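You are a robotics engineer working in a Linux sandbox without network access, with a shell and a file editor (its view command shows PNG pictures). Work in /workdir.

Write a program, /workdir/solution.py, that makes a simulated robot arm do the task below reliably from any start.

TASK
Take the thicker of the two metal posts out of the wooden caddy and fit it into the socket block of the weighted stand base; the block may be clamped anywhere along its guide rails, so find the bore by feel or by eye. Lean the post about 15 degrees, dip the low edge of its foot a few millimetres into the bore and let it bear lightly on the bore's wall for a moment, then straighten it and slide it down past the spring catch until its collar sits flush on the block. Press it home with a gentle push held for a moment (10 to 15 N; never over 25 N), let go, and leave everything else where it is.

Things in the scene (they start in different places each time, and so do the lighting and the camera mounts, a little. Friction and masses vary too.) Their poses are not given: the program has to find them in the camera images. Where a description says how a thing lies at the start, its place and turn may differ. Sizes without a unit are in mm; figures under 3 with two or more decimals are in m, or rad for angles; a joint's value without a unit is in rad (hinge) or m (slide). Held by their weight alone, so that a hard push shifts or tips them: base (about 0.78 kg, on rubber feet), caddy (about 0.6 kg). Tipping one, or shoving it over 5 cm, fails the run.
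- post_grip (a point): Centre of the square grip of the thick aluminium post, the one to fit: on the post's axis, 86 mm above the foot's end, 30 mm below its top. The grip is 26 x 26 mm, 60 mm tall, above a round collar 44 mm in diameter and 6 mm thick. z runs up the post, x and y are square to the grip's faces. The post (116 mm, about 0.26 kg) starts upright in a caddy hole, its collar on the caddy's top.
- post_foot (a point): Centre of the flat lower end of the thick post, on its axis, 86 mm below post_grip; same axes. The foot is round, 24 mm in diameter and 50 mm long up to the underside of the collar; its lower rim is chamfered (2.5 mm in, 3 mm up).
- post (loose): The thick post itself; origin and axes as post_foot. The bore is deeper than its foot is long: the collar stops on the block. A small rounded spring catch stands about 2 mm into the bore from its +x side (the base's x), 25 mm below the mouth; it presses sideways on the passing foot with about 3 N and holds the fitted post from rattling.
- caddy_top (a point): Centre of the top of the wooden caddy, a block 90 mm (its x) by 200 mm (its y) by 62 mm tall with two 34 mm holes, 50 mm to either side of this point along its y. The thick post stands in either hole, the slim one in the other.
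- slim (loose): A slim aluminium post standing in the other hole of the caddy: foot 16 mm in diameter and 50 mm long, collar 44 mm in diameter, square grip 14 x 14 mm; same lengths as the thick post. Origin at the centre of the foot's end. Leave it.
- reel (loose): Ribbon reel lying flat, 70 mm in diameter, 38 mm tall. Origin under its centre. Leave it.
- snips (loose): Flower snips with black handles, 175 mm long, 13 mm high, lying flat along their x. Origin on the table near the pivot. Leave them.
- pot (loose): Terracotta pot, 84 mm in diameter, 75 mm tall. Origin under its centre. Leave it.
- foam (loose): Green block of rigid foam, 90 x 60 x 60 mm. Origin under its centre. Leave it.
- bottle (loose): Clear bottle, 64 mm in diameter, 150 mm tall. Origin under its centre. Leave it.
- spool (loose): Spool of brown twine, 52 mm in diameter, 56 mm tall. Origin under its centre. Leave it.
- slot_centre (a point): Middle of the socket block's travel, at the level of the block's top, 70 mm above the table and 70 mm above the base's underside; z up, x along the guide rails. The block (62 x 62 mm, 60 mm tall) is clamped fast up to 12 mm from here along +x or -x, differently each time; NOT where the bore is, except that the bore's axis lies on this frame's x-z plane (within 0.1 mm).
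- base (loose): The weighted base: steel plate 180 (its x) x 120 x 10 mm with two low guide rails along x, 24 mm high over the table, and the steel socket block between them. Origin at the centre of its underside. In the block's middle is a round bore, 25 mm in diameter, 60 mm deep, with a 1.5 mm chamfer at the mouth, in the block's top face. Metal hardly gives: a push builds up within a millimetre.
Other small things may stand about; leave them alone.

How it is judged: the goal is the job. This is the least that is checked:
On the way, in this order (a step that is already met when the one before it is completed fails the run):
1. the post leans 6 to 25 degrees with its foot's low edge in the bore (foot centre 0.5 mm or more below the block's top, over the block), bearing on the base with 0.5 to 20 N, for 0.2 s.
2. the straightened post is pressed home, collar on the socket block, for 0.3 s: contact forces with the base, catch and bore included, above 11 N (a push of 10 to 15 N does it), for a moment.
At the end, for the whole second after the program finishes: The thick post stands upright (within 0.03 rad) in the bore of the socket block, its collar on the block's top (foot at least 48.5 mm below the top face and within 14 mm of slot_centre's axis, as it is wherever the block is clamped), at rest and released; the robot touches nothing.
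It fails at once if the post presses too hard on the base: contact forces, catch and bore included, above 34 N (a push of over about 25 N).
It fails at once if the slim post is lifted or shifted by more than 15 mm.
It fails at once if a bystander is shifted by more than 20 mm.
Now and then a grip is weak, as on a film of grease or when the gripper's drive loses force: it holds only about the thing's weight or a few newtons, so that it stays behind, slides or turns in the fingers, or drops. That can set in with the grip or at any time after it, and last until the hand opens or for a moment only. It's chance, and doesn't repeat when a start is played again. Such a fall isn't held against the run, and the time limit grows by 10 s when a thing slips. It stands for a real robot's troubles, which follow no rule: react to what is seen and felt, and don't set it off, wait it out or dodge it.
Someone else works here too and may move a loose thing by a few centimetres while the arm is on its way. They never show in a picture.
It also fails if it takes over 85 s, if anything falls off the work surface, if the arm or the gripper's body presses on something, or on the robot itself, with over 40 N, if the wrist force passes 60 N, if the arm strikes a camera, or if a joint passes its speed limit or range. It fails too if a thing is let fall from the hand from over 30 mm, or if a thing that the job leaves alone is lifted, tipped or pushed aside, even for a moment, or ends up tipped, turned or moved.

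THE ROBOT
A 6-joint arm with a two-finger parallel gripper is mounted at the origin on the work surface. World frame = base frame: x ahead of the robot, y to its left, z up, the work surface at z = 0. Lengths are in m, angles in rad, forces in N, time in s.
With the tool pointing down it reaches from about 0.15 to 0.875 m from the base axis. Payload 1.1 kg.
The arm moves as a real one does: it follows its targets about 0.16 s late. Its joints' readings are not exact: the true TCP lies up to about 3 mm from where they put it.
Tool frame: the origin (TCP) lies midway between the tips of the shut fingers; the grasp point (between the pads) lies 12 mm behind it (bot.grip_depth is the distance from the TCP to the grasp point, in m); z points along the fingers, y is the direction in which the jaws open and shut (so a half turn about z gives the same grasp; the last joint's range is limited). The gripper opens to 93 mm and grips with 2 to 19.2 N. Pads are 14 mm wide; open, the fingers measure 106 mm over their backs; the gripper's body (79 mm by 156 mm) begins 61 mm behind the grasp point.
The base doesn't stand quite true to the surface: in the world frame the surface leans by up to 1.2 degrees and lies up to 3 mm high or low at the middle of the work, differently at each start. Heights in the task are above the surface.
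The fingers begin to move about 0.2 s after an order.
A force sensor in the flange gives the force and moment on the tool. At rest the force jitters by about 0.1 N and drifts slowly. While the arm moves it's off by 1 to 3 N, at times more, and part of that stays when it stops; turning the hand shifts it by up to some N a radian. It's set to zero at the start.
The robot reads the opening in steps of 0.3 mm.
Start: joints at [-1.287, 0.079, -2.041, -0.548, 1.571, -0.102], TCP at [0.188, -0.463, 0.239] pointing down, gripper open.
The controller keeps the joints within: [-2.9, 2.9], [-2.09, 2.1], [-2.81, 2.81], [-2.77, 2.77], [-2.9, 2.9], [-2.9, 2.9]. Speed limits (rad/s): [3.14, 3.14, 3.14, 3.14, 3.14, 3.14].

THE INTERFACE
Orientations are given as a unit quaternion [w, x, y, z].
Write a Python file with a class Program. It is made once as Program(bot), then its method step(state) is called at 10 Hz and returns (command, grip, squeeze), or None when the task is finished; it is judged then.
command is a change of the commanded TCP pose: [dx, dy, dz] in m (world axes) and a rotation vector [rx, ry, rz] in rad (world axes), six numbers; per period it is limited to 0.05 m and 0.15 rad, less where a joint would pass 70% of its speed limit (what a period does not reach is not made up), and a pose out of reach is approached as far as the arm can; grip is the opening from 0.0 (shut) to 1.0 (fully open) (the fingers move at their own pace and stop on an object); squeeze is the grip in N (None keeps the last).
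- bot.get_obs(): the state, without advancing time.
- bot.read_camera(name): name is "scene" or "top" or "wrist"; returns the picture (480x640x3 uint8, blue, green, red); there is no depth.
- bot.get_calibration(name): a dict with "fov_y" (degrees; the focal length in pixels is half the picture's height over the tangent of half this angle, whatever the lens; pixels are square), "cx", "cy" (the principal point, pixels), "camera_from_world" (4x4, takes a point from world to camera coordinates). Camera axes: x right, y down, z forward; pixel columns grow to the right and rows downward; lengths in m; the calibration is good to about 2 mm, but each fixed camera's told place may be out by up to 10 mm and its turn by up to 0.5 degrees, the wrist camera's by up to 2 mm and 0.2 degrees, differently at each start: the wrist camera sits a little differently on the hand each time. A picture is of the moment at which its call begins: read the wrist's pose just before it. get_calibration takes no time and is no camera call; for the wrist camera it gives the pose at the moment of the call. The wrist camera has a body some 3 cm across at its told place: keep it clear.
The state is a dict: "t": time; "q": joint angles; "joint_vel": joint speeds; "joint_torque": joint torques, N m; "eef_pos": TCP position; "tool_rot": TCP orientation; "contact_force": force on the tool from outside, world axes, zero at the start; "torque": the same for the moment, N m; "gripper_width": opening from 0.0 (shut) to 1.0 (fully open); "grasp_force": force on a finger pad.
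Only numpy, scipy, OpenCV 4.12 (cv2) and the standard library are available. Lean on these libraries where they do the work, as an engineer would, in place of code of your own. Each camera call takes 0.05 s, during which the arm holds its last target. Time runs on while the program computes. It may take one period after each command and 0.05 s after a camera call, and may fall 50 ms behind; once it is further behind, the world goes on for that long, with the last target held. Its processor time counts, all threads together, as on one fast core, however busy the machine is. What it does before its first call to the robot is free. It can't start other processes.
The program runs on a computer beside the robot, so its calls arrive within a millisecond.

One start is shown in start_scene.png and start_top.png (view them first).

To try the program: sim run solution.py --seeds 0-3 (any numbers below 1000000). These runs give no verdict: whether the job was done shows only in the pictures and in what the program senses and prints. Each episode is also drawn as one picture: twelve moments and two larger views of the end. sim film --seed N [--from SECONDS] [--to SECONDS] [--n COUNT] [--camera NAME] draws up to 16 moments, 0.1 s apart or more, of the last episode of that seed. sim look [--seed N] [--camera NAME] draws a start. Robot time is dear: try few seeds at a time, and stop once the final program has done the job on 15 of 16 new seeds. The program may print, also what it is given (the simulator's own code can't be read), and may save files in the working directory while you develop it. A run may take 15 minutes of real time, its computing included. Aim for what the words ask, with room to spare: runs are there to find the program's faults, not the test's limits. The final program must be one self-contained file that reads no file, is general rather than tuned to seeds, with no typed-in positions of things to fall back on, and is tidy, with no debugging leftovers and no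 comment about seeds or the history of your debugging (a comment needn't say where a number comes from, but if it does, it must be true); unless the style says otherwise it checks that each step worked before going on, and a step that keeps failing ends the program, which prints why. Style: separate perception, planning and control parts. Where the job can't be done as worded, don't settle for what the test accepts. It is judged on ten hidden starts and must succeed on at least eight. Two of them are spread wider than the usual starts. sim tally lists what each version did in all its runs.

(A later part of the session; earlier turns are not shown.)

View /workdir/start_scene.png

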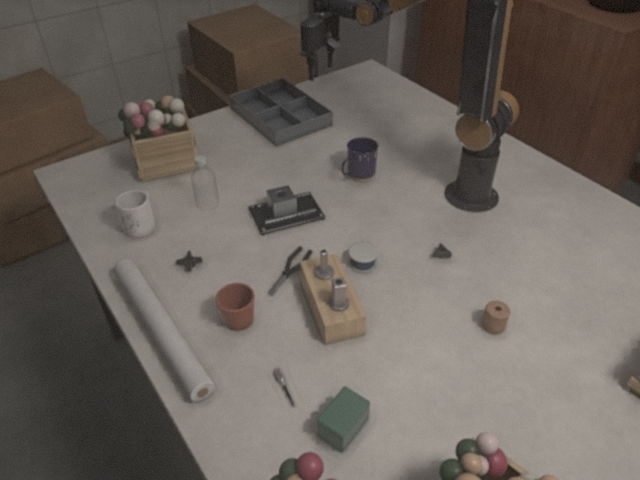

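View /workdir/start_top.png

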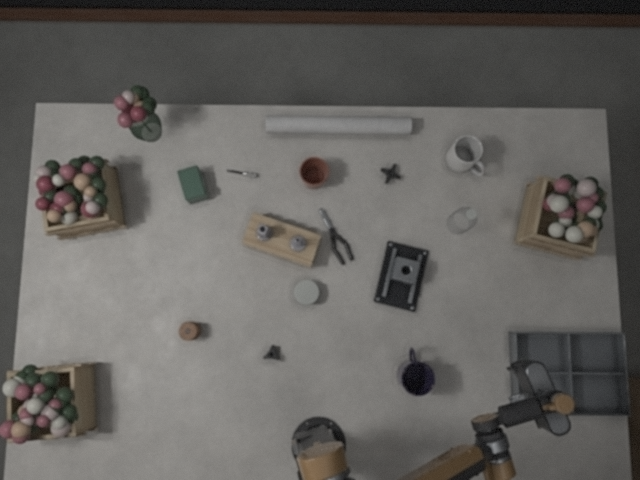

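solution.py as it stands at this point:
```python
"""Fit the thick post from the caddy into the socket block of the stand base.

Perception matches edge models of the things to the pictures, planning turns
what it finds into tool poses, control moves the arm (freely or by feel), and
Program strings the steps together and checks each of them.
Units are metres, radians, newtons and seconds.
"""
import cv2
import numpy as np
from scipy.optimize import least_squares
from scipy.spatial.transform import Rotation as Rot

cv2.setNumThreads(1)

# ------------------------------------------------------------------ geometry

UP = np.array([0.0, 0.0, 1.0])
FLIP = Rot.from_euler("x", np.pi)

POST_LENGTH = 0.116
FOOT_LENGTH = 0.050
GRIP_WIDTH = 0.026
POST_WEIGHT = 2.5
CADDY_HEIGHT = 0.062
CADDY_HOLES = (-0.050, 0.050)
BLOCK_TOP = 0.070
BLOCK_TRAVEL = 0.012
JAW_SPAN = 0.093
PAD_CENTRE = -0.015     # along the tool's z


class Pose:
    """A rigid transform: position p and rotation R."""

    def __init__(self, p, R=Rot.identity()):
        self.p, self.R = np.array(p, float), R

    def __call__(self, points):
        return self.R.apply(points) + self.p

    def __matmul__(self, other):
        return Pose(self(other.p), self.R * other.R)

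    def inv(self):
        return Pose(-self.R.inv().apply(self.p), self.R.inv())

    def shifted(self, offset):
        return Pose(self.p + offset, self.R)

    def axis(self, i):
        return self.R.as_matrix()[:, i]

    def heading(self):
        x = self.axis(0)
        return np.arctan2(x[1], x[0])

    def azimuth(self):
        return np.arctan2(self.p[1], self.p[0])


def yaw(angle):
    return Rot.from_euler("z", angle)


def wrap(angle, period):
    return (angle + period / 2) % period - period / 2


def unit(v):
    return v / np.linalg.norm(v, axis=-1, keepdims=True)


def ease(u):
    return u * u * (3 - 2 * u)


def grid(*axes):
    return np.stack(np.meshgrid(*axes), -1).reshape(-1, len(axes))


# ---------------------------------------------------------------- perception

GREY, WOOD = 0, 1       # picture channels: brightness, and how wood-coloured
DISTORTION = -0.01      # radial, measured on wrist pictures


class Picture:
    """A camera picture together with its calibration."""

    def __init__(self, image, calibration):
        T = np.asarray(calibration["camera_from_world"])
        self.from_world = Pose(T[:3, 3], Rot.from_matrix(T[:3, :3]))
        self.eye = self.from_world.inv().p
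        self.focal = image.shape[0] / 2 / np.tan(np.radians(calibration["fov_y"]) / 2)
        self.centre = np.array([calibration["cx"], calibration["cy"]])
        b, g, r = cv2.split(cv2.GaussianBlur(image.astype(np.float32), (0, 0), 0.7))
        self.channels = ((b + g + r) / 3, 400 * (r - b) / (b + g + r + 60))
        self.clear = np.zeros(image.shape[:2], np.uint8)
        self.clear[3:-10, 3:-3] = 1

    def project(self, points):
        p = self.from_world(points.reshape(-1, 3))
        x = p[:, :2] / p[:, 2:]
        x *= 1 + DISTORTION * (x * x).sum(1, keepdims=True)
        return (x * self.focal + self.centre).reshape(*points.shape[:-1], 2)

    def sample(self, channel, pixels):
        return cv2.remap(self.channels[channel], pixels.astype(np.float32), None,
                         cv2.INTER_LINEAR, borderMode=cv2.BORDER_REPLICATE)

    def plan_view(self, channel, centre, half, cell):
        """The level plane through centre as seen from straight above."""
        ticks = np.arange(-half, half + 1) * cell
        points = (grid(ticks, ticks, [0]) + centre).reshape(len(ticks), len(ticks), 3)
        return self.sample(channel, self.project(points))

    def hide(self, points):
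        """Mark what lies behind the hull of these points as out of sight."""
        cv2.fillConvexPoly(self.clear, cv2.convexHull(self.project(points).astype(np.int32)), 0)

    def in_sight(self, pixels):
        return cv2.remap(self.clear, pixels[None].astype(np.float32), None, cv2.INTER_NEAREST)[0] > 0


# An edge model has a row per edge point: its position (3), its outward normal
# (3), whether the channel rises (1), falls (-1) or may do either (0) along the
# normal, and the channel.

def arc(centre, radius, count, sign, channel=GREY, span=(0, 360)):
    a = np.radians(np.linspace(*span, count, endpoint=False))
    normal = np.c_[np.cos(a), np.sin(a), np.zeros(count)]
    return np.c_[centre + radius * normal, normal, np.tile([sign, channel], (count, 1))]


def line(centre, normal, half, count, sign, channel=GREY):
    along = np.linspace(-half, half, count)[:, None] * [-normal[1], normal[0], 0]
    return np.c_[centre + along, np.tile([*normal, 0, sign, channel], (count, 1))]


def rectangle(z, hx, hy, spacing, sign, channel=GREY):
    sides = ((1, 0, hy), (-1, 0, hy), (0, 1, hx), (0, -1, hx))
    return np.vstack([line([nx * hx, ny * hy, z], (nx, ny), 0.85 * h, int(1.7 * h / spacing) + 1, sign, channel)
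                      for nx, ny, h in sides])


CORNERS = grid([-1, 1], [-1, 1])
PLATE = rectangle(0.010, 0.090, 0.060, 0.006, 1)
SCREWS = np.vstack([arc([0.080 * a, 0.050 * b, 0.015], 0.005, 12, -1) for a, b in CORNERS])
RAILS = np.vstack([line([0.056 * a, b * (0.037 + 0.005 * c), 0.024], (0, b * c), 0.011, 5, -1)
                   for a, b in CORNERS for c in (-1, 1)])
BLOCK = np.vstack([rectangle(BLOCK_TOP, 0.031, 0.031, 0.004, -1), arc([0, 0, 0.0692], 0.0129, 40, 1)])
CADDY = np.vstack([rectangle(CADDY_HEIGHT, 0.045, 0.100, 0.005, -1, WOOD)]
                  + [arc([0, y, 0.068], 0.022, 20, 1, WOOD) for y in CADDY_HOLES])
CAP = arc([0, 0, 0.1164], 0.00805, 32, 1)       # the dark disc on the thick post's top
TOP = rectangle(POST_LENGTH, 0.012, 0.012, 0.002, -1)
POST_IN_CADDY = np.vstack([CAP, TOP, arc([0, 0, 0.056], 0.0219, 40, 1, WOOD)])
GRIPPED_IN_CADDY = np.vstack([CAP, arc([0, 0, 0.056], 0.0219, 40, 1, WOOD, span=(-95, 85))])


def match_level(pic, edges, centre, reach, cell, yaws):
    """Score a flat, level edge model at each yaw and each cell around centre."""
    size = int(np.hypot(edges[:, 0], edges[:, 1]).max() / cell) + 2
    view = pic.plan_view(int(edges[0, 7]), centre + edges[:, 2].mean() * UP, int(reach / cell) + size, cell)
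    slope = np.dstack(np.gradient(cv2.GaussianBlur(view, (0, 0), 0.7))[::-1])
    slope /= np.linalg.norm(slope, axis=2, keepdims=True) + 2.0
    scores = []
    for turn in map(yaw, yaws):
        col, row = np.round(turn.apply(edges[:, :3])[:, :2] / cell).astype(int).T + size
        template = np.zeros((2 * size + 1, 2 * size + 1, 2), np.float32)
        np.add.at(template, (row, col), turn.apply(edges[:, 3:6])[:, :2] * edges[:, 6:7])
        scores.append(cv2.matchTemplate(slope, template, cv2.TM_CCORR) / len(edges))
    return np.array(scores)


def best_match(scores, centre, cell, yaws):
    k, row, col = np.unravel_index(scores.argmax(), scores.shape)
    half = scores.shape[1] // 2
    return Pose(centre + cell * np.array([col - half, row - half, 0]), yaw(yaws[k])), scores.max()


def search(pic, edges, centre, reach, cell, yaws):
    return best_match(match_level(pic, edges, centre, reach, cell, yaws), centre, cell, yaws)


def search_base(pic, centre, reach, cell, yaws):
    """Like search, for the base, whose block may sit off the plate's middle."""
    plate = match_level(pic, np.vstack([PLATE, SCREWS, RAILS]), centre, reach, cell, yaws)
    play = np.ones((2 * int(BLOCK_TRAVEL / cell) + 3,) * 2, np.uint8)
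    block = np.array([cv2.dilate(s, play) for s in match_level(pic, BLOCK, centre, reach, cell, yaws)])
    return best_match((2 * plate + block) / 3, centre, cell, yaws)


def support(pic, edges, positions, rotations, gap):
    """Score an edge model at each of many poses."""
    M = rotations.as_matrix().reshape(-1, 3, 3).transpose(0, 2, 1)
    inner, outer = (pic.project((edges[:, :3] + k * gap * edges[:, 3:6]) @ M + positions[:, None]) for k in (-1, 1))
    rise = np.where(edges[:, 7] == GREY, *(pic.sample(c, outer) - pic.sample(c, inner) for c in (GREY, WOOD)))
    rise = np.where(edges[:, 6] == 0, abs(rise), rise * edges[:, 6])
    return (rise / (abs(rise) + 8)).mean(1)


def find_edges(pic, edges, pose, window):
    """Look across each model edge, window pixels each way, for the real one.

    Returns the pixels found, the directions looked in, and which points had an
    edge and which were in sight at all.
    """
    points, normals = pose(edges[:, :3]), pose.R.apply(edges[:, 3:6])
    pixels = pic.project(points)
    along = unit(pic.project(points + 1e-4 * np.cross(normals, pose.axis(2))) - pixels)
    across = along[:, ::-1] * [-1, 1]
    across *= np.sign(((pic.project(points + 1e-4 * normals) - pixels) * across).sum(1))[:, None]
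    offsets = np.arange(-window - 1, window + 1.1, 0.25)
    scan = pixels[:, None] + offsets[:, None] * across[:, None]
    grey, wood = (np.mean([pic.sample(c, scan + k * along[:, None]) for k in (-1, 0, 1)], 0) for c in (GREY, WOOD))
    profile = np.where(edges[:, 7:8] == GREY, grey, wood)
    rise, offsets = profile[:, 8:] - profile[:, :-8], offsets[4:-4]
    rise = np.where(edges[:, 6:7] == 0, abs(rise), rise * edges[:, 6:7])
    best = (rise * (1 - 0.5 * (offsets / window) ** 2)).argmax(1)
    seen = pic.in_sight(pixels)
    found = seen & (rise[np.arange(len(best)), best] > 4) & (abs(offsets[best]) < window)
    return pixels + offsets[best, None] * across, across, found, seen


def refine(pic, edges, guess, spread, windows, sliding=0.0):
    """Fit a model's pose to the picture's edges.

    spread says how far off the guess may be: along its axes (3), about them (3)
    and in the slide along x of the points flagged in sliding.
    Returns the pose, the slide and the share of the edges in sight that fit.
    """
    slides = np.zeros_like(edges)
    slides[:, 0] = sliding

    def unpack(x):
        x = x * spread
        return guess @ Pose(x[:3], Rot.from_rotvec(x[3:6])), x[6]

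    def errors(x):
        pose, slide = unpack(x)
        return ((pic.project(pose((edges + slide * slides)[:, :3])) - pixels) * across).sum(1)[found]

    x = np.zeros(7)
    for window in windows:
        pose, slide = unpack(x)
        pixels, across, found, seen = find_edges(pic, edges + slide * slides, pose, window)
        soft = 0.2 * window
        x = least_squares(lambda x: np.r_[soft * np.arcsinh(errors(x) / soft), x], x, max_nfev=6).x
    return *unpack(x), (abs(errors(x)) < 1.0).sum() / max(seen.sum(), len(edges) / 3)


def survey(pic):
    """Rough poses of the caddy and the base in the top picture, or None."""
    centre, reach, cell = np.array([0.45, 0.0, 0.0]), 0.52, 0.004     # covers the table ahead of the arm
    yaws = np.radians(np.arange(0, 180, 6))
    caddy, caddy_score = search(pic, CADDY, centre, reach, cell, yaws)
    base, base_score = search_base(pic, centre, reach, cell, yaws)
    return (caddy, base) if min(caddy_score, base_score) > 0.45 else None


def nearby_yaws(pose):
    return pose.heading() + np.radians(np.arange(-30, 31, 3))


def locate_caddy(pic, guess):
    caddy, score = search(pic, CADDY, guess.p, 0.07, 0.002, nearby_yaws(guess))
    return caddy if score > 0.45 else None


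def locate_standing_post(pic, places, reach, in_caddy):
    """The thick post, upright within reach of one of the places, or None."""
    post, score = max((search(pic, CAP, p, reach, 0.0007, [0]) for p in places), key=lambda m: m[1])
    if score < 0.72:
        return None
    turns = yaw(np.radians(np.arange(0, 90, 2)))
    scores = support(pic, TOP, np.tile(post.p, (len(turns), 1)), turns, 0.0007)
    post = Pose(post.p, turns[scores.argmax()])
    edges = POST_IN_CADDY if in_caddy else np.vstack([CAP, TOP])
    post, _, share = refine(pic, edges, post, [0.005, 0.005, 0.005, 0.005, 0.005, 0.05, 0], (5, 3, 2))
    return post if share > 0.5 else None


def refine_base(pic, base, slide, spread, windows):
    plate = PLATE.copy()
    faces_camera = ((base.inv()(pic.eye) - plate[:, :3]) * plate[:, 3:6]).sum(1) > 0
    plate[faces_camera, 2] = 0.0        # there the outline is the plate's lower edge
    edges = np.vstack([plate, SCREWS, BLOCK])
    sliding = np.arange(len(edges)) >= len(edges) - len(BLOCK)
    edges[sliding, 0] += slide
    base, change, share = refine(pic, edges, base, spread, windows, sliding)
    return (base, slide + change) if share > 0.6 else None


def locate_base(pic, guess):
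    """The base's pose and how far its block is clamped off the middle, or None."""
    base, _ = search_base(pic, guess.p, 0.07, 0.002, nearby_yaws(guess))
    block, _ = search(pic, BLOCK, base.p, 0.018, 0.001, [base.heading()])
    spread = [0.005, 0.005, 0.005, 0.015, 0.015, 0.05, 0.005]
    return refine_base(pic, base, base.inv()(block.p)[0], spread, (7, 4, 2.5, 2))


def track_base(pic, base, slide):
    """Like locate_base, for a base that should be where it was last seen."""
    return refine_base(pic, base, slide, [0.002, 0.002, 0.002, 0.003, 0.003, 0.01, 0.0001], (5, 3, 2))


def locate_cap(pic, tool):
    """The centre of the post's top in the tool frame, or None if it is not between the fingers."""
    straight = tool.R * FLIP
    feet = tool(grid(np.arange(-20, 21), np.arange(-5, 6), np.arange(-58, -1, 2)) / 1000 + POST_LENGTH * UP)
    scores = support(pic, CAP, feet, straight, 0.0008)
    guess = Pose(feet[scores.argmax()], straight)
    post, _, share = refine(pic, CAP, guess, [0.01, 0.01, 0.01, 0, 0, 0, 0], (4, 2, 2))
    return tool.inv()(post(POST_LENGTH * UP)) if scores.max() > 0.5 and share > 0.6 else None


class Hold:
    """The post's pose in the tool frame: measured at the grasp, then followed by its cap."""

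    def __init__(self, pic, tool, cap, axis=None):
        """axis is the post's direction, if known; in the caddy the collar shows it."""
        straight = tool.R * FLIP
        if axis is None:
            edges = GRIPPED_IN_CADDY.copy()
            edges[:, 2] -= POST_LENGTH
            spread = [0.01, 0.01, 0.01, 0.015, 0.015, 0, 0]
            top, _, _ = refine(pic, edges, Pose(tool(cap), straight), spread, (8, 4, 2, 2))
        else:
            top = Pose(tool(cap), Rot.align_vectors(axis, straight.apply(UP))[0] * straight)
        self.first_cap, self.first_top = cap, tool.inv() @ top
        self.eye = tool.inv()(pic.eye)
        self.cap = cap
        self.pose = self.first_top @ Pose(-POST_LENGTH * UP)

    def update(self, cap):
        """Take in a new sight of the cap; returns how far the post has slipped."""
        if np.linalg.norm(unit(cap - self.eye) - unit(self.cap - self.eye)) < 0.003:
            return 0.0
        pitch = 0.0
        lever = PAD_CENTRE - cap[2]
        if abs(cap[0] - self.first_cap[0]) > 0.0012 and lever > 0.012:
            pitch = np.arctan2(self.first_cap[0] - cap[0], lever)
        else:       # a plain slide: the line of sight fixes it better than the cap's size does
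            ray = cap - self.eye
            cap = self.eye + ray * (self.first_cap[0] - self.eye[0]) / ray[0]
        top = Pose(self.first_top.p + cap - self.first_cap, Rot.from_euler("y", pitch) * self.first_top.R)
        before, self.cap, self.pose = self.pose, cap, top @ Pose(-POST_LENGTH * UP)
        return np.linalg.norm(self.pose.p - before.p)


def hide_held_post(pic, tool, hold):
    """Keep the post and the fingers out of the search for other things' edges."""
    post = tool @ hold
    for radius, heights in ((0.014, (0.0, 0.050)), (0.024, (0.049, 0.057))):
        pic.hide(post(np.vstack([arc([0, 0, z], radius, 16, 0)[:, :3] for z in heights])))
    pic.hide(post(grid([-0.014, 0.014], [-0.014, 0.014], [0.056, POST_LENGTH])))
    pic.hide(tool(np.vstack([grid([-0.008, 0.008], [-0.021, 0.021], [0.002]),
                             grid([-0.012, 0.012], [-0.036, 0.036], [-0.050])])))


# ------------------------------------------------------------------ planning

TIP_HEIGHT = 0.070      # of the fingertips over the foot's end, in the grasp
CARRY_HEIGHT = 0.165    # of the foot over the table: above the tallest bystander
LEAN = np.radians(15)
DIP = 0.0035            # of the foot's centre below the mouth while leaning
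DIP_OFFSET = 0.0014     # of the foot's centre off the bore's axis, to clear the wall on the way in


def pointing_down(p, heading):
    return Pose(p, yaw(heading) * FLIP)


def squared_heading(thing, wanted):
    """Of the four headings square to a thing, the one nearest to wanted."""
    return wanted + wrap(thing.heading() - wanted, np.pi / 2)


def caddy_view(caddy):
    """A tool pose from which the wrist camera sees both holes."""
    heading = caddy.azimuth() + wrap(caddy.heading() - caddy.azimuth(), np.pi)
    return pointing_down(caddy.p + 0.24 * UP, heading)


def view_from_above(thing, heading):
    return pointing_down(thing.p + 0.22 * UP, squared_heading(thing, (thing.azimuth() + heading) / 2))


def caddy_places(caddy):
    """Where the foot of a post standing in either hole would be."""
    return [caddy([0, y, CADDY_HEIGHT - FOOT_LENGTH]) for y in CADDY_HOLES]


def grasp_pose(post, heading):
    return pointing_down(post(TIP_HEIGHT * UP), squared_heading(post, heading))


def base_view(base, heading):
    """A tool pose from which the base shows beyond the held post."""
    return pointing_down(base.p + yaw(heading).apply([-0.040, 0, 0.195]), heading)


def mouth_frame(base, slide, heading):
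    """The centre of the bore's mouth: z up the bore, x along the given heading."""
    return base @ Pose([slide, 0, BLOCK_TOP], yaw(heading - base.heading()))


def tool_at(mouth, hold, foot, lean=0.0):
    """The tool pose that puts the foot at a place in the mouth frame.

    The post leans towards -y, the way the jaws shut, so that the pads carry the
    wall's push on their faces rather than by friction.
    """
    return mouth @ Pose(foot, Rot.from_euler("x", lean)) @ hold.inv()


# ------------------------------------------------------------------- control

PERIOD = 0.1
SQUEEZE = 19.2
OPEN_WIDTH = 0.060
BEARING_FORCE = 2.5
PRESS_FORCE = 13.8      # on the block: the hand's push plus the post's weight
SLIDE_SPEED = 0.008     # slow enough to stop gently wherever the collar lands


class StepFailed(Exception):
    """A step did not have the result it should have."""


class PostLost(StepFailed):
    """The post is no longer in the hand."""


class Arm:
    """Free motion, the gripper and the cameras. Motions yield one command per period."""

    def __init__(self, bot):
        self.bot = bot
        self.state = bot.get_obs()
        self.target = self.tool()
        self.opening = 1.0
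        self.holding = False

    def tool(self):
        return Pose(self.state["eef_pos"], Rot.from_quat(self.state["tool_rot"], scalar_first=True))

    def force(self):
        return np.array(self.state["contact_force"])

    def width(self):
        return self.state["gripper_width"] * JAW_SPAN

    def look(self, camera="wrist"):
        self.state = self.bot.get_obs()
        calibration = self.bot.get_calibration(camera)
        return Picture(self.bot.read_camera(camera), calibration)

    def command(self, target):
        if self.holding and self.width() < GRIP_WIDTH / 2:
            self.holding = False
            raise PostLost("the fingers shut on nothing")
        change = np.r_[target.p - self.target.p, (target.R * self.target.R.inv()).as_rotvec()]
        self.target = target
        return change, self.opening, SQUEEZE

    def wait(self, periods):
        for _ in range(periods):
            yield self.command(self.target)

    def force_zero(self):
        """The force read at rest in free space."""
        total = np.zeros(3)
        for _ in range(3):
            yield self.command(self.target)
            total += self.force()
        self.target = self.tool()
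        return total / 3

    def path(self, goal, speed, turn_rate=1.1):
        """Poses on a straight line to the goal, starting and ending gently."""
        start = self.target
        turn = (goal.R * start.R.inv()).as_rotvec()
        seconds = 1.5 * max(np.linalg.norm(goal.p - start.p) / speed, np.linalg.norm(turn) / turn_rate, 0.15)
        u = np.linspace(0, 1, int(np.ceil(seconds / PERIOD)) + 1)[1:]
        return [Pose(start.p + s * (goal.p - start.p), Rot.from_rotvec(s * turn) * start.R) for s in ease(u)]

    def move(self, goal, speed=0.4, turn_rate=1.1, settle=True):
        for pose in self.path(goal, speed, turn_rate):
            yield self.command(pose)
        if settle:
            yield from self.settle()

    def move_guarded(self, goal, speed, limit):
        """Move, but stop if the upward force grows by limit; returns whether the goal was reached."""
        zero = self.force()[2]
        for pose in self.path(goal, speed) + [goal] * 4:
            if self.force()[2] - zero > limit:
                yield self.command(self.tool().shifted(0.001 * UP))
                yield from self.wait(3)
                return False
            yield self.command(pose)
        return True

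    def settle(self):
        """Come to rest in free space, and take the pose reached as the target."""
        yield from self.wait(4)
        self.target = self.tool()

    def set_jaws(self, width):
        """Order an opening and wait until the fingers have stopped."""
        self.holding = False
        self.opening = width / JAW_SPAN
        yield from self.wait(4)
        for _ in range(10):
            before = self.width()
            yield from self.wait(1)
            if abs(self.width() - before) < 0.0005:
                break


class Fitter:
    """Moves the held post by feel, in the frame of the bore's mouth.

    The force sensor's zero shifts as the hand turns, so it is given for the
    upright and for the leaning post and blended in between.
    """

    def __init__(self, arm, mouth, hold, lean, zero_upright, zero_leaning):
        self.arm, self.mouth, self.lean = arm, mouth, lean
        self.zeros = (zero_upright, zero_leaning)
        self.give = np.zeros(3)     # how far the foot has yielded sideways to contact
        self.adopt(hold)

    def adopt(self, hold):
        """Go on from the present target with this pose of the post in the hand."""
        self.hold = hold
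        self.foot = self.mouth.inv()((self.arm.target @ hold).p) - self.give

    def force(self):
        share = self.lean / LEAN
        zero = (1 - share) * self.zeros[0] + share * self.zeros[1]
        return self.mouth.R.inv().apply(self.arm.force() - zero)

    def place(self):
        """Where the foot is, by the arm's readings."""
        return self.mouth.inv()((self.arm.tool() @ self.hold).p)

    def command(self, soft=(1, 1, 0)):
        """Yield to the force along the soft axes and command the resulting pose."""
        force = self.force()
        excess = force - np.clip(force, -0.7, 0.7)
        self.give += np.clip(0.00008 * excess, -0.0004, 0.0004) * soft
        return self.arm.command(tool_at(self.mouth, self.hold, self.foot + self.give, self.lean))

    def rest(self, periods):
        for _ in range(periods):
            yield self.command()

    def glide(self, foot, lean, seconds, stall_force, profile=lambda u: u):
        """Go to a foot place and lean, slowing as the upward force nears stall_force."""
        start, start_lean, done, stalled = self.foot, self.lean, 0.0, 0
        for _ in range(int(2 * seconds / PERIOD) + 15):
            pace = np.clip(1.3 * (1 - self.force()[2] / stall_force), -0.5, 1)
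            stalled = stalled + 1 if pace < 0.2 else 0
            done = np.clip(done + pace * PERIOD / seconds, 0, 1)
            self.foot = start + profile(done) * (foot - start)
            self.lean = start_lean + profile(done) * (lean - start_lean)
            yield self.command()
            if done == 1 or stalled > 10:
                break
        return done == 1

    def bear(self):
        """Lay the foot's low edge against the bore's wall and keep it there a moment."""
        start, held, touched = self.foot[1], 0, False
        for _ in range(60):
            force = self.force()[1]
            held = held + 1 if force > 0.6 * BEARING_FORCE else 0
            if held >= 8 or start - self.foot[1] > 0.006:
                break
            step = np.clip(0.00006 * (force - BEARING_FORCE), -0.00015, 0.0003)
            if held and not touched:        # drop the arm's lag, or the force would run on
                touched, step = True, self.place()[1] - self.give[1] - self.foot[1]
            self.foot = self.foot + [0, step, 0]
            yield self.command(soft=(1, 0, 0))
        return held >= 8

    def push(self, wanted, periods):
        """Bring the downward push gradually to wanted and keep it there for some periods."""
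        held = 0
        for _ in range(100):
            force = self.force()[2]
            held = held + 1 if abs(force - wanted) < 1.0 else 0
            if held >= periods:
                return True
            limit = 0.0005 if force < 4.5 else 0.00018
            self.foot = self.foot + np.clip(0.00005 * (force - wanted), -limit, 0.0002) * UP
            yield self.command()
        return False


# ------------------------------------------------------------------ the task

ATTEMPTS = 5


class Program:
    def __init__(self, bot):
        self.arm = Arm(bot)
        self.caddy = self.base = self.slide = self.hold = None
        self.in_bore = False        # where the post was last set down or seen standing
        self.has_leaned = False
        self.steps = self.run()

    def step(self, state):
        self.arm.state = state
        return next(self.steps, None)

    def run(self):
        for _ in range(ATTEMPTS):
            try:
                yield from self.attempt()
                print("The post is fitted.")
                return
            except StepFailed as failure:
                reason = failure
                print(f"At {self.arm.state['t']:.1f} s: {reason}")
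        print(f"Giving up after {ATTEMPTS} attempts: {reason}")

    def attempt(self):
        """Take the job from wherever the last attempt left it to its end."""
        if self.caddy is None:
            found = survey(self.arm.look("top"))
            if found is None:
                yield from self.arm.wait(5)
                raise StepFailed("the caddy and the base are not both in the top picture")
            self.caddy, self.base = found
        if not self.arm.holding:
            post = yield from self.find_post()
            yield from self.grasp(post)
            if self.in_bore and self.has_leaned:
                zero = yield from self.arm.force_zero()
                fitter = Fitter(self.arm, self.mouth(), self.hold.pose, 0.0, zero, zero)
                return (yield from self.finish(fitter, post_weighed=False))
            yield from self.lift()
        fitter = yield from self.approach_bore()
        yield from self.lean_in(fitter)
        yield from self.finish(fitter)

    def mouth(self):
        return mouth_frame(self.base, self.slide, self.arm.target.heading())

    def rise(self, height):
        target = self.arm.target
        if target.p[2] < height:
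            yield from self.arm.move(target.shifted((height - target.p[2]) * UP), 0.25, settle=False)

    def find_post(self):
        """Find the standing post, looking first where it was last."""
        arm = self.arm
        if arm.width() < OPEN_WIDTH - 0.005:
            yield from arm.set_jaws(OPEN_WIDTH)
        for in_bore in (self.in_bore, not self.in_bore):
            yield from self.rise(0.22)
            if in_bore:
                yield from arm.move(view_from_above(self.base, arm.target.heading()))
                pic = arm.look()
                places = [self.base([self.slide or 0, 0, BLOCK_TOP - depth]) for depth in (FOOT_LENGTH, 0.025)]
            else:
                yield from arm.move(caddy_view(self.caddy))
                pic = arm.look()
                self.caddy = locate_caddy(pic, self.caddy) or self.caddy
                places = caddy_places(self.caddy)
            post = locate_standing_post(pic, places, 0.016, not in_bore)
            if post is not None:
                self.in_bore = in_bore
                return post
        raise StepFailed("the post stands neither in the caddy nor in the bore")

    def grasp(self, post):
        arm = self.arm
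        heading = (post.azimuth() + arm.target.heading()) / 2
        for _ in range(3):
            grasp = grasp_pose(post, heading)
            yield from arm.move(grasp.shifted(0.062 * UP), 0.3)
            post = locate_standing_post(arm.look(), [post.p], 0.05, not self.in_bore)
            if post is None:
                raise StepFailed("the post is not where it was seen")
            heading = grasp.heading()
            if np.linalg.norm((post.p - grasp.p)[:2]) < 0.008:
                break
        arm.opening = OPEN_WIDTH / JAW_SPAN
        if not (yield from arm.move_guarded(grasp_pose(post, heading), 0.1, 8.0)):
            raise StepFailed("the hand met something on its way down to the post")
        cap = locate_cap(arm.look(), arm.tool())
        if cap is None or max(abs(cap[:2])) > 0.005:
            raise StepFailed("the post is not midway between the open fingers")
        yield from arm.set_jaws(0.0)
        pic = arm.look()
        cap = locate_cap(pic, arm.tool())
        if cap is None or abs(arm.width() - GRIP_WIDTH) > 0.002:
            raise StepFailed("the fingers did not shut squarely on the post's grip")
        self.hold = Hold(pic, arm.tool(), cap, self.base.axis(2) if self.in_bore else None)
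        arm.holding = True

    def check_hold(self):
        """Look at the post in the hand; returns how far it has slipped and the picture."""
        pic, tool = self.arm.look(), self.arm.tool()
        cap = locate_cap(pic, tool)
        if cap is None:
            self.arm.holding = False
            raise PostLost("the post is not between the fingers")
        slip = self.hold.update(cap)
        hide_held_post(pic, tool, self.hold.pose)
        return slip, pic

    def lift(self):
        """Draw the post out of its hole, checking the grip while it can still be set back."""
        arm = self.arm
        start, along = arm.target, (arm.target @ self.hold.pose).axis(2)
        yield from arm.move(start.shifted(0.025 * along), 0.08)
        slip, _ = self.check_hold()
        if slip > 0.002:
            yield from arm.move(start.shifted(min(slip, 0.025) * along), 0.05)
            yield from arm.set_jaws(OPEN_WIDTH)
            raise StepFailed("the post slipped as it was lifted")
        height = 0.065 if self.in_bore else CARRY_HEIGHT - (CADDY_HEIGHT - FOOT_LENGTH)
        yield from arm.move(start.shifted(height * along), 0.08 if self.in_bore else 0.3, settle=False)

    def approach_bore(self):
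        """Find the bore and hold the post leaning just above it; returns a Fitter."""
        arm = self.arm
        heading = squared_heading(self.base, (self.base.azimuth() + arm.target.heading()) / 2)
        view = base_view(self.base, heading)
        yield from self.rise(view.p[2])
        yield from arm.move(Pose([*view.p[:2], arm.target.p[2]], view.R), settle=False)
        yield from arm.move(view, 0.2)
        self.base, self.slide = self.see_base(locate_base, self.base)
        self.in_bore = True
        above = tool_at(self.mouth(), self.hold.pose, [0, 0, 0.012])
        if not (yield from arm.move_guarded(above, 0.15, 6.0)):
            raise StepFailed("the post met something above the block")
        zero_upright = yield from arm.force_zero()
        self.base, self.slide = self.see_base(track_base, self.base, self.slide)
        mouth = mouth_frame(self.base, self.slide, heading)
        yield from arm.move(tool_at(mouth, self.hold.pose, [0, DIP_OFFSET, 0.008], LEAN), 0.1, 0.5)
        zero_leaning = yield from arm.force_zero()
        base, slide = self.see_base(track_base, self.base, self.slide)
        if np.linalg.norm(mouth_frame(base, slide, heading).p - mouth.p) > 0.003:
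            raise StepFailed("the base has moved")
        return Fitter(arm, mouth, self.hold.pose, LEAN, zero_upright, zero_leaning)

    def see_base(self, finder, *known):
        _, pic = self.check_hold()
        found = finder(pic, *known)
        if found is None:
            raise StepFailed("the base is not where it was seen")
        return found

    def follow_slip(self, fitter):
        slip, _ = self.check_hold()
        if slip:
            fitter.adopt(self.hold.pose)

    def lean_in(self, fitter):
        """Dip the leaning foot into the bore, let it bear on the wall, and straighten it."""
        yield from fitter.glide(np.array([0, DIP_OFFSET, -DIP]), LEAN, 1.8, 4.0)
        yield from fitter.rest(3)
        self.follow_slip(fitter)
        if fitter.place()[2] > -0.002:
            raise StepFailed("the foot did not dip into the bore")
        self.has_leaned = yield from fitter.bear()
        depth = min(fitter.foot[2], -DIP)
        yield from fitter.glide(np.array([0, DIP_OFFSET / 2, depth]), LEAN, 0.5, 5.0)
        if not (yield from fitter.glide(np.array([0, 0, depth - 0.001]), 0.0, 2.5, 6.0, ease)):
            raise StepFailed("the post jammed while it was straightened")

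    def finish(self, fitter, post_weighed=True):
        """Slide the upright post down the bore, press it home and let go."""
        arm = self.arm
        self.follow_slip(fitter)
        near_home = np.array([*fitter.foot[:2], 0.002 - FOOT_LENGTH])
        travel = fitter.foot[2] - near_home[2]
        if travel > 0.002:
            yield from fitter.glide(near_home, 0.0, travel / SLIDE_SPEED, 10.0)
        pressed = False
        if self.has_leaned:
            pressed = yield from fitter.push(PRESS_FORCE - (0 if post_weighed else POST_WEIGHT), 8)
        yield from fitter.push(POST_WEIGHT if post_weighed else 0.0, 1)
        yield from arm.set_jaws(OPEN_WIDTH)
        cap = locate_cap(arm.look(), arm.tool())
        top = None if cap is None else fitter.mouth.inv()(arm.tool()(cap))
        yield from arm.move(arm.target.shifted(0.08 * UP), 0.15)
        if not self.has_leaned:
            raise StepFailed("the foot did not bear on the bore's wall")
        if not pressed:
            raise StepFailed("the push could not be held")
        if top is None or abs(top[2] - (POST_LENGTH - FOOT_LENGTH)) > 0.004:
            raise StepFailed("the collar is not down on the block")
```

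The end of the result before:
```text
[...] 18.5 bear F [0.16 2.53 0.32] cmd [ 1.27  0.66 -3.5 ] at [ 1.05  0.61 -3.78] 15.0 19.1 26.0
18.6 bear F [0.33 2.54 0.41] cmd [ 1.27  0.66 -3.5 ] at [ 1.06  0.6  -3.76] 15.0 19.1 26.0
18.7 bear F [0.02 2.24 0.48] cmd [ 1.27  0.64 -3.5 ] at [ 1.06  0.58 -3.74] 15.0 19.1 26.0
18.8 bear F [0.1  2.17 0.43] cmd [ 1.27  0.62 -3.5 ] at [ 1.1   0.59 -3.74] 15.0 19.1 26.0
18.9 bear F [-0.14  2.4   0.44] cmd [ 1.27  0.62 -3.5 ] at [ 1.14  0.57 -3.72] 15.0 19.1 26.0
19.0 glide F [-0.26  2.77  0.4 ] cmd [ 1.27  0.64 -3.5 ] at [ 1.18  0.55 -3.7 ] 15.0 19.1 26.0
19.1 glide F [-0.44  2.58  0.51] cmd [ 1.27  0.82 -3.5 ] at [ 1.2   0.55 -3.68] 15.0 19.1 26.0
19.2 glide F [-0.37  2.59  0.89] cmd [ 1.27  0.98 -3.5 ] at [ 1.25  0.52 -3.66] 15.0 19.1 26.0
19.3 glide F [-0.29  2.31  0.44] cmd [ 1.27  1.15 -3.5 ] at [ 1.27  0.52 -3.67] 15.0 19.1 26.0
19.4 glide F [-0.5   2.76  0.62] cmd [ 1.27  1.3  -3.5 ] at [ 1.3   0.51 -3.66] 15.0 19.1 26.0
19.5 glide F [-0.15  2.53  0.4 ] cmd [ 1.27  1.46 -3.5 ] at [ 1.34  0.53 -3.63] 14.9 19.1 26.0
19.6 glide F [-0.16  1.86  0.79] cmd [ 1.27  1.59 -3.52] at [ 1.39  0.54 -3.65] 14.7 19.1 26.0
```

```bash
cd /workdir; python3 - <<'E'
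s=open('solution.py').read()
s=s.replace("arc([0, 0, 0.056], 0.0219, 40, 1, WOOD, span=(-95, 85))","arc([0, 0, 0.054], 0.0219, 40, 1, WOOD, span=(-95, 85))")
s=s.replace("rectangle(POST_LENGTH, 0.012, 0.012, 0.002, -1)","rectangle(POST_LENGTH, 0.0117, 0.0117, 0.002, -1)")
s=s.replace("return post if share > 0.5 else None","return post if share > 0.35 else None")
s=s.replace("PRESS_FORCE = 13.8","PRESS_FORCE = 14.6").replace("TIP_HEIGHT = 0.070","TIP_HEIGHT = 0.072")
a=s.index("    def push(self"); b=s.index("# ------------------------------------------------------------------ the task")
s=s[:a]+'''    def press(self, wanted):
        """Bring the downward force gradually to wanted and keep it there a moment."""
        held = 0
        for _ in range(100):
            force = self.force()[2]
            held = held + 1 if abs(force - wanted) < 1.0 else 0
            if held >= 8:
                return True
            limit = 0.0004 if force < 4.0 else 0.00018
            self.foot = self.foot + np.clip(0.00005 * (force - wanted), -limit, 0.0002) * UP
            yield self.command()
        return False

    def unload(self, give):
        """Take the load off. The arm has sagged sideways under it, so the give goes back with it."""
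        foot_step = (self.place()[2] - self.foot[2]) / 10 * UP
        give_step = (give - self.give) / 10
        for _ in range(10):
            self.foot, self.give = self.foot + foot_step, self.give + give_step
            yield self.command(soft=(0.3, 0.3, 0))


'''+s[b:]
s=s.replace('''        pressed = False
        if self.has_leaned:
            pressed = yield from fitter.push(PRESS_FORCE - (0 if post_weighed else POST_WEIGHT), 8)
        yield from fitter.push(POST_WEIGHT if post_weighed else 0.0, 1)
''','''        pressed, give = False, fitter.give.copy()
        if self.has_leaned:
            pressed = yield from fitter.press(PRESS_FORCE - (0 if post_weighed else POST_WEIGHT))
        yield from fitter.unload(give)
''')
open('solution.py','w').write(s)
w=open('dev/wrap.py').read().replace("'push'","'press','unload'")
open('dev/wrap.py','w').write(w)
E
cat solution.py dev/wrap.py > dev/t.py; sim run dev/t.py --seeds 7-16 > dev/o.txt; grep -v "locate_\|survey\|track_\|printed\|drawn" dev/o.txt
```

```text
seed 7: ran (37.0 s, 0.7 s of it while the program computed)
  peaks (forces smoothed over 0.04 s; joint_speed as a share of its limit): {'wrist_N': 12.39, 'joint_speed': 0.36}
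      6.7 cap [ -1.5    0.15 -43.54] 
      7.3 cap [ -1.28  -0.5  -44.09] 
      7.3 hold [ 1.28 -1.52 71.1 ] ax[-0.98  0.59] h0.0 q1.00
     16.9 glide True F [0.19 0.04 0.36] max [0.48 0.49 0.93] foot [ 0.08  1.17 -3.12] give [0. 0. 0.]
     19.2 bear True F [0.91 2.77 0.43] max [1.57 2.29 0.73] foot [ 0.11  0.36 -3.79] give [ 0.42 -0.01  0.  ]
     19.7 glide True F [0.23 1.48 0.39] max [0.95 2.77 0.61] foot [ 0.26  0.48 -3.81] give [0.46 0.68 0.  ]
     22.2 glide True F [ 0.21 -0.91 -0.24] max [0.68 1.89 0.64] foot [ 0.39  0.33 -4.63] give [0.46 0.18 0.  ]
     27.8 glide True F [-0.04 -1.21  0.61] max [1.88 1.19 1.37] foot [ -0.43  -0.08 -47.36] give [-0.43 -0.17  0.  ]
     32.9 press True F [-0.88  0.08 14.21] max [ 4.02  1.28 15.23] foot [  0.83  -0.39 -49.43] give [-4.04 -0.3   0.  ]
     33.9 unload None F [-0.63 -0.42  8.49] max [ 1.38  0.15 14.46] foot [  0.36  -0.26 -49.37] give [-0.46 -0.17  0.  ]
     34.5 cap [ -1.42  -0.11 -44.53] in mouth [-1.36 -0.29 65.71]
    The post is fitted.
    /workdir/dev/r_1799224400918.pkl
seed 8: ran (36.15 s, 0.75 s of it while the program computed)
  peaks (forces smoothed over 0.04 s; joint_speed as a share of its limit): {'wrist_N': 11.68, 'joint_speed': 0.25}; upsets: ['base was moved 16 mm at 10.7 s']
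      5.0 cap [ -1.4   -0.76 -43.33] 
      5.5 cap [ -1.04  -1.01 -43.95] 
      5.5 hold [-0.06 -0.67 71.18] ax[-0.2  -0.06] h-0.0 q0.96
    At 11.7 s: the base is not where it was seen
     18.0 glide True F [-0.17 -0.15  0.23] max [0.6  0.4  0.55] foot [ 0.05  1.33 -2.51] give [0. 0. 0.]
     20.1 bear True F [0.37 2.73 0.57] max [0.56 2.91 0.72] foot [ 0.05  0.41 -3.53] give [0. 0. 0.]
     20.6 glide True F [0.34 1.81 1.13] max [0.37 2.87 1.09] foot [-0.01  0.52 -3.61] give [0.   0.78 0.  ]
     23.1 glide True F [-0.26 -0.49  0.31] max [1.31 1.81 1.13] foot [ 0.15  0.39 -4.48] give [0.16 0.33 0.  ]
     28.7 glide True F [-0.83 -0.17  1.13] max [1.73 1.73 2.26] foot [ -0.4   -0.37 -47.24] give [-0.5  -0.26  0.  ]
     32.0 press True F [-1.25 -1.11 14.29] max [ 4.72  1.62 14.24] foot [  0.71  -0.35 -49.59] give [-4.29 -0.9   0.  ]
     33.0 unload None F [-4.11 -0.88 12.59] max [ 4.07  1.38 14.87] foot [  0.22  -0.36 -49.55] give [-0.83 -0.37  0.  ]
     33.6 cap [ -0.75  -0.72 -44.56] in mouth [-1.26 -0.58 65.49]
    The post is fitted.
    /workdir/dev/r_1799224398065.pkl
seed 9: ran (35.44 s, 0.74 s of it while the program computed)
  peaks (forces smoothed over 0.04 s; joint_speed as a share of its limit): {'wrist_N': 12.4, 'joint_speed': 0.45}; upsets: ['base was moved 22 mm at 10.8 s']
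      6.2 cap [ -0.1    0.14 -44.55] 
      6.7 cap [  0.41   0.46 -45.39] 
      6.7 hold [-0.27  0.89 70.51] ax[ 0.36 -0.2 ] h0.0 q1.00
    At 11.9 s: the base is not where it was seen
     18.0 glide True F [-0.25  0.05  0.67] max [0.64 0.62 0.85] foot [-0.06  1.31 -2.65] give [0. 0. 0.]
     20.0 bear True F [-0.16  2.55  0.59] max [0.51 2.28 0.8 ] foot [-0.09  0.65 -3.88] give [0. 0. 0.]
     20.5 glide True F [-0.12  1.95  0.44] max [0.5  2.94 0.71] foot [-0.15  0.66 -3.79] give [0.   0.82 0.  ]
     23.0 glide True F [-0.91 -0.56  0.5 ] max [0.9  1.95 0.96] foot [-0.08  0.89 -4.58] give [-0.03  0.95  0.  ]
     28.6 glide True F [ 0.32 -0.3   1.3 ] max [2.35 1.41 1.97] foot [ -1.38   0.35 -47.35] give [-1.39  0.41  0.  ]
     31.3 press True F [-1.39  1.27 15.53] max [ 3.54  2.27 15.5 ] foot [ -0.6   -0.37 -49.95] give [-3.96  2.09  0.  ]
     32.3 unload None F [-0.9   0.74  9.5 ] max [ 1.39  1.27 15.61] foot [ -0.94  -0.11 -49.94] give [-1.43  0.45  0.  ]
     32.9 cap [  0.95   1.01 -46.54] in mouth [-1.29 -0.07 66.42]
    The post is fitted.
    /workdir/dev/r_1799224397504.pkl
seed 10: ran (33.78 s, 0.68 s of it while the program computed)
  peaks (forces smoothed over 0.04 s; joint_speed as a share of its limit): {'wrist_N': 12.72, 'joint_speed': 0.31}
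      5.0 cap [ -0.42   1.07 -45.56] 
      5.6 cap [ -0.42  -1.17 -45.75] 
      5.6 hold [-0.52 -1.83 69.91] ax[0.15 0.36] h-0.0 q0.99
     15.1 glide True F [ 0.17  0.31 -0.53] max [0.56 0.39 0.67] foot [ 0.2   1.2  -2.55] give [0. 0. 0.]
     17.0 bear True F [0.68 2.43 0.14] max [0.8  2.3  0.74] foot [-0.2   0.92 -3.63] give [0.01 0.   0.  ]
     17.5 glide True F [0.3  2.66 0.12] max [0.68 2.68 0.34] foot [-0.06  0.83 -3.56] give [0.01 0.74 0.  ]
     20.0 glide True F [ 0.47 -2.25  0.25] max [0.79 2.67 0.66] foot [ 0.08  0.52 -4.45] give [0.02 0.32 0.  ]
     25.5 glide True F [ 0.09 -0.25  1.04] max [1.77 2.25 1.71] foot [ -0.21  -0.32 -47.25] give [-0.41 -0.14  0.  ]
     29.5 press True F [-0.3  -0.58 14.04] max [ 2.63  5.39 14.74] foot [  0.64   0.49 -49.41] give [-1.22 -3.98  0.  ]
     30.5 unload None F [2.08 1.83 5.35] max [ 1.55  1.21 14.26] foot [ -0.08  -0.2  -49.3 ] give [-0.37 -0.13  0.  ]
     31.1 cap [  0.3   -1.19 -46.98] in mouth [-0.18 -0.54 66.29]
    The post is fitted.
    /workdir/dev/r_1799224398211.pkl
seed 11: ran (34.09 s, 0.59 s of it while the program computed)
  peaks (forces smoothed over 0.04 s; joint_speed as a share of its limit): {'wrist_N': 12.3, 'joint_speed': 0.24}
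      4.8 cap [ -1.66   0.31 -43.17] 
      5.4 cap [ -1.55   0.41 -43.45] 
      5.4 hold [ 0.49  0.56 71.41] ax[-0.63  0.06] h0.0 q1.00
     14.6 glide True F [-0.03  0.12  0.76] max [0.73 0.52 0.61] foot [ 0.04  1.32 -2.55] give [-0.  0.  0.]
     16.6 bear True F [0.12 2.03 0.51] max [0.45 2.37 1.6 ] foot [ 0.09  0.52 -3.41] give [-0.  0.  0.]
     17.1 glide True F [0.22 2.68 0.97] max [0.23 2.44 0.87] foot [ 0.05  0.48 -3.43] give [-0.    0.59  0.  ]
     19.6 glide True F [ 0.22 -1.52  0.33] max [0.68 2.68 0.97] foot [ 0.1   0.49 -4.56] give [-0.    0.62  0.  ]
     25.1 glide True F [-0.02  0.13  0.8 ] max [1.17 2.79 1.31] foot [ -0.12  -0.32 -47.27] give [-0.25 -0.2   0.  ]
     29.9 press True F [-1.09 -0.97 14.37] max [ 2.95  3.39 14.65] foot [  0.65   0.5  -49.96] give [-2.51 -2.89  0.  ]
     30.9 unload None F [-1.28 -0.97  8.82] max [ 1.23  1.07 14.64] foot [  0.27   0.18 -49.88] give [-0.32 -0.22  0.  ]
     31.5 cap [ -1.08   0.34 -44.36] in mouth [-0.66 -0.31 65.24]
    The post is fitted.
    /workdir/dev/r_1799224436618.pkl
seed 12: ran (34.69 s, 0.59 s of it while the program computed)
  peaks (forces smoothed over 0.04 s; joint_speed as a share of its limit): {'wrist_N': 13.55, 'joint_speed': 0.36}
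      6.5 cap [ -2.13  -0.39 -42.58] 
      7.0 cap [ -2.11  -0.54 -42.79] 
      7.0 hold [ 1.51 -0.06 71.35] ax[-1.16 -0.04] h-0.0 q0.99
     16.3 glide True F [0.52 0.11 0.39] max [0.57 0.51 0.71] foot [ 0.19  1.29 -2.45] give [0. 0. 0.]
     18.8 bear True F [1.05 2.98 0.04] max [1.69 2.95 0.47] foot [ 0.37 -0.06 -3.7 ] give [0.55 0.   0.  ]
     19.3 glide True F [0.14 1.41 0.02] max [1.05 2.98 0.26] foot [ 0.6   0.22 -3.72] give [0.59 0.74 0.  ]
     21.8 glide True F [ 0.39 -1.38  0.33] max [1.2  1.9  0.76] foot [ 0.66  0.36 -4.63] give [0.78 0.1  0.  ]
     27.3 glide True F [-0.23 -0.18  0.76] max [1.68 1.59 1.94] foot [  0.37  -0.27 -47.39] give [ 0.4  -0.38  0.  ]
     30.4 press True F [-0.99  0.44 14.05] max [ 4.73  1.4  14.09] foot [  1.49  -0.68 -49.46] give [-3.5   0.16  0.  ]
     31.4 unload None F [-2.94  1.11 11.43] max [ 4.13  1.41 15.38] foot [  0.99  -0.54 -49.42] give [ 0.01 -0.31  0.  ]
     32.0 cap [ -2.95  -0.43 -43.34] in mouth [-2.24 -0.14 64.71]
    The post is fitted.
    /workdir/dev/r_1799224437950.pkl
seed 13: ran (50.82 s, 0.62 s of it while the program computed)
  peaks (forces smoothed over 0.04 s; joint_speed as a share of its limit): {'wrist_N': 12.15, 'joint_speed': 0.35}; upsets: ['base was moved 32 mm at 23.8 s']
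      6.5 cap [  0.29  -0.09 -45.76] 
      7.0 cap [  0.38   0.92 -45.73] 
      7.0 hold [-0.39  0.54 70.01] ax[0.47 0.22] h-0.0 q0.99
      8.0 SLIP 23.1 [-0.39  0.84 93.08] ax[0.47 0.22] h-0.0 gf 19.2
    At 9.3 s: the post slipped as it was lifted
     13.3 cap [  0.41  -0.05 -46.34] 
     13.9 cap [  0.47   1.   -46.23] 
     13.9 hold [-0.5   0.5  69.59] ax[0.55 0.27] h-0.0 q0.99
     14.8 SLIP 23.4 [-0.5   0.72 92.98] ax[0.55 0.27] h-0.0 gf 8.9
    At 16.2 s: the post slipped as it was lifted
     20.2 cap [  0.39  -0.06 -46.58] 
     20.7 cap [  0.66   1.04 -46.83] 
     20.7 hold [-0.42  0.51 69.21] ax[0.51 0.26] h-0.0 q0.99
     30.0 glide True F [-0.06 -0.12 -0.18] max [0.47 0.75 0.96] foot [-0.1   1.12 -2.66] give [ 0. -0.  0.]
     32.1 bear True F [0.74 3.1  0.31] max [0.67 3.05 0.81] foot [-0.12  0.46 -3.77] give [ 0. -0.  0.]
     32.6 glide True F [0.58 2.64 0.27] max [0.74 3.73 0.58] foot [ 0.13  0.52 -3.72] give [0.   1.02 0.  ]
     35.1 glide True F [ 0.2  -0.45 -0.05] max [1.   2.64 1.22] foot [-0.03  0.93 -4.6 ] give [0.04 1.08 0.  ]
     40.7 glide True F [ 0.23 -0.05  1.34] max [2.22 1.99 1.71] foot [ -1.02  -0.05 -47.29] give [-1.04  0.18  0.  ]
     46.7 press True F [-1.14  0.58 14.  ] max [ 3.63  1.49 14.9 ] foot [  0.4   -0.52 -50.11] give [-4.18  0.83  0.  ]
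     47.7 unload None F [-0.24  0.06  8.34] max [ 1.14  0.69 14.43] foot [ -0.27  -0.4  -50.09] give [-1.06  0.18  0.  ]
     48.3 cap [  1.19   0.93 -47.55] in mouth [-0.78  0.04 65.95]
    The post is fitted.
    /workdir/dev/r_1799224488828.pkl
seed 14: ran (54.08 s, 0.73 s of it while the program computed)
  peaks (forces smoothed over 0.04 s; joint_speed as a share of its limit): {'wrist_N': 15.61, 'joint_speed': 0.3}
      6.9 cap [ -1.46  -0.3  -43.74] 
      7.5 cap [ -1.5    0.19 -43.92] 
      7.5 hold [ 0.93  0.6  70.59] ax[-0.69 -0.03] h-0.0 q0.99
      8.4 SLIP 6.2 [ 0.93  0.31 76.8 ] ax[-0.69 -0.03] h-0.0 gf 19.2
    At 10.1 s: the post slipped as it was lifted
     14.1 cap [ -2.09  -1.17 -43.33] 
     14.6 cap [ -2.07   0.33 -43.68] 
    At 14.6 s: the fingers did not shut squarely on the post's grip
     19.8 cap [ -2.16  -1.12 -42.97] 
     20.3 cap [ -2.     0.01 -43.  ] 
    At 20.3 s: the fingers did not shut squarely on the post's grip
     25.4 cap [ -2.26  -0.62 -42.75] 
     25.9 cap [ -1.32   0.4  -44.1 ] 
     25.9 hold [ 0.71  0.44 70.87] ax[-0.63  0.09] h0.0 q0.97
     35.3 glide True F [-0.11 -0.25  0.41] max [0.39 0.75 1.06] foot [-0.01  1.29 -3.16] give [ 0. -0.  0.]
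     37.5 bear True F [0.02 3.07 1.2 ] max [0.28 3.29 1.45] foot [ 0.02  0.34 -3.55] give [ 0. -0.  0.]
     38.1 glide True F [0.46 1.33 0.8 ] max [0.58 3.39 1.88] foot [-0.03  0.63 -3.53] give [0.   1.03 0.  ]
     40.6 glide True F [ 0.29 -0.83  0.28] max [0.89 2.26 0.99] foot [ 0.06  0.32 -4.43] give [0.02 0.06 0.  ]
     46.1 glide True F [0.04 1.96 1.65] max [0.83 2.52 1.76] foot [  0.12  -1.08 -47.31] give [ 0.03 -0.8   0.  ]
     49.9 press True F [-1.17 -0.72 14.79] max [ 5.01  2.1  15.06] foot [  1.29  -0.73 -48.8 ] give [-3.35 -1.61  0.  ]
     50.9 unload None F [-1.61 -0.82 10.83] max [ 2.38  1.64 17.14] foot [  0.87  -0.9  -48.73] give [-0.17 -0.86  0.  ]
     51.5 cap [ -0.73   0.73 -45.06] in mouth [-0.53 -1.32 66.44]
    The post is fitted.
    /workdir/dev/r_1799224464250.pkl
seed 15: ran (32.74 s, 0.64 s of it while the program computed)
  peaks (forces smoothed over 0.04 s; joint_speed as a share of its limit): {'wrist_N': 13.29, 'joint_speed': 0.26}
      5.6 cap [ -1.12   1.05 -44.74] 
      6.1 cap [ -1.14  -1.74 -44.7 ] 
      6.1 hold [ 1.09 -2.53 70.03] ax[-0.67  0.56] h0.0 q1.00
     14.6 glide True F [ 0.23  0.09 -0.51] max [0.36 0.35 0.99] foot [-0.07  1.32 -2.7 ] give [0. 0. 0.]
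     16.8 bear True F [-0.24  2.58 -0.11] max [0.52 2.44 0.53] foot [ 0.04  0.22 -3.84] give [0. 0. 0.]
     17.3 glide True F [ 0.28  1.42 -0.58] max [0.33 2.58 0.64] foot [-0.31  0.35 -3.86] give [0.   0.62 0.  ]
     19.8 glide True F [ 0.32 -0.72  0.21] max [0.88 1.42 0.77] foot [-0.05  0.51 -4.67] give [0.02 0.47 0.  ]
     25.4 glide True F [-0.45 -0.75  1.22] max [0.73 0.99 2.13] foot [ -0.07   0.27 -47.44] give [0.02 0.33 0.  ]
     28.6 press True F [-0.37 -0.09 13.78] max [ 4.36  3.19 15.23] foot [  0.63  -0.31 -48.74] give [-3.37  1.66  0.  ]
     29.6 unload None F [ 0.11 -1.69  5.57] max [ 0.73  1.26 13.87] foot [  0.05   0.15 -48.66] give [0.02 0.31 0.  ]
     30.2 cap [ -0.7   -0.97 -46.2 ] in mouth [-0.8   0.19 66.29]
    The post is fitted.
    /workdir/dev/r_1799224473503.pkl
seed 16: ran (35.73 s, 0.62 s of it while the program computed)
  peaks (forces smoothed over 0.04 s; joint_speed as a share of its limit): {'wrist_N': 12.38, 'joint_speed': 0.41}; upsets: ['base was moved 20 mm at 10.2 s']
      6.6 cap [ -0.48  -0.46 -44.35] 
      7.1 cap [ -0.6   -0.6  -44.31] 
      7.1 hold [-0.25 -0.19 70.92] ax[ 0.09 -0.1 ] h0.0 q1.00
     16.5 glide True F [ 0.33 -0.01  0.06] max [0.44 0.74 0.6 ] foot [ 0.04  1.35 -2.57] give [ 0. -0.  0.]
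     19.3 bear True F [0.19 2.2  0.44] max [1.54 2.2  0.75] foot [ 0.16 -0.15 -3.6 ] give [ 0.22 -0.    0.  ]
     19.8 glide True F [-0.1   2.12  0.69] max [0.34 2.35 0.65] foot [ 0.43 -0.22 -3.49] give [0.22 0.62 0.  ]
     22.3 glide True F [ 0.05 -1.14  0.39] max [0.9  2.34 0.94] foot [ 0.16  0.19 -4.6 ] give [ 0.25 -0.04  0.  ]
     27.9 glide True F [-0.11 -0.63  1.62] max [2.12 1.35 1.92] foot [ -0.43  -0.3  -47.32] give [-0.44 -0.2   0.  ]
     31.6 press True F [-0.71  0.12 14.78] max [ 3.73  0.64 14.96] foot [  1.    -0.55 -49.44] give [-4.19 -0.2   0.  ]
     32.6 unload None F [-2.61  0.36 11.44] max [ 2.49  0.27 15.32] foot [  0.46  -0.45 -49.43] give [-0.56 -0.2   0.  ]
     33.2 cap [  0.36  -0.08 -45.91] in mouth [-0.37 -0.96 66.6 ]
    The post is fitted.
    /workdir/dev/r_1799224475257.pkl
10 run
```

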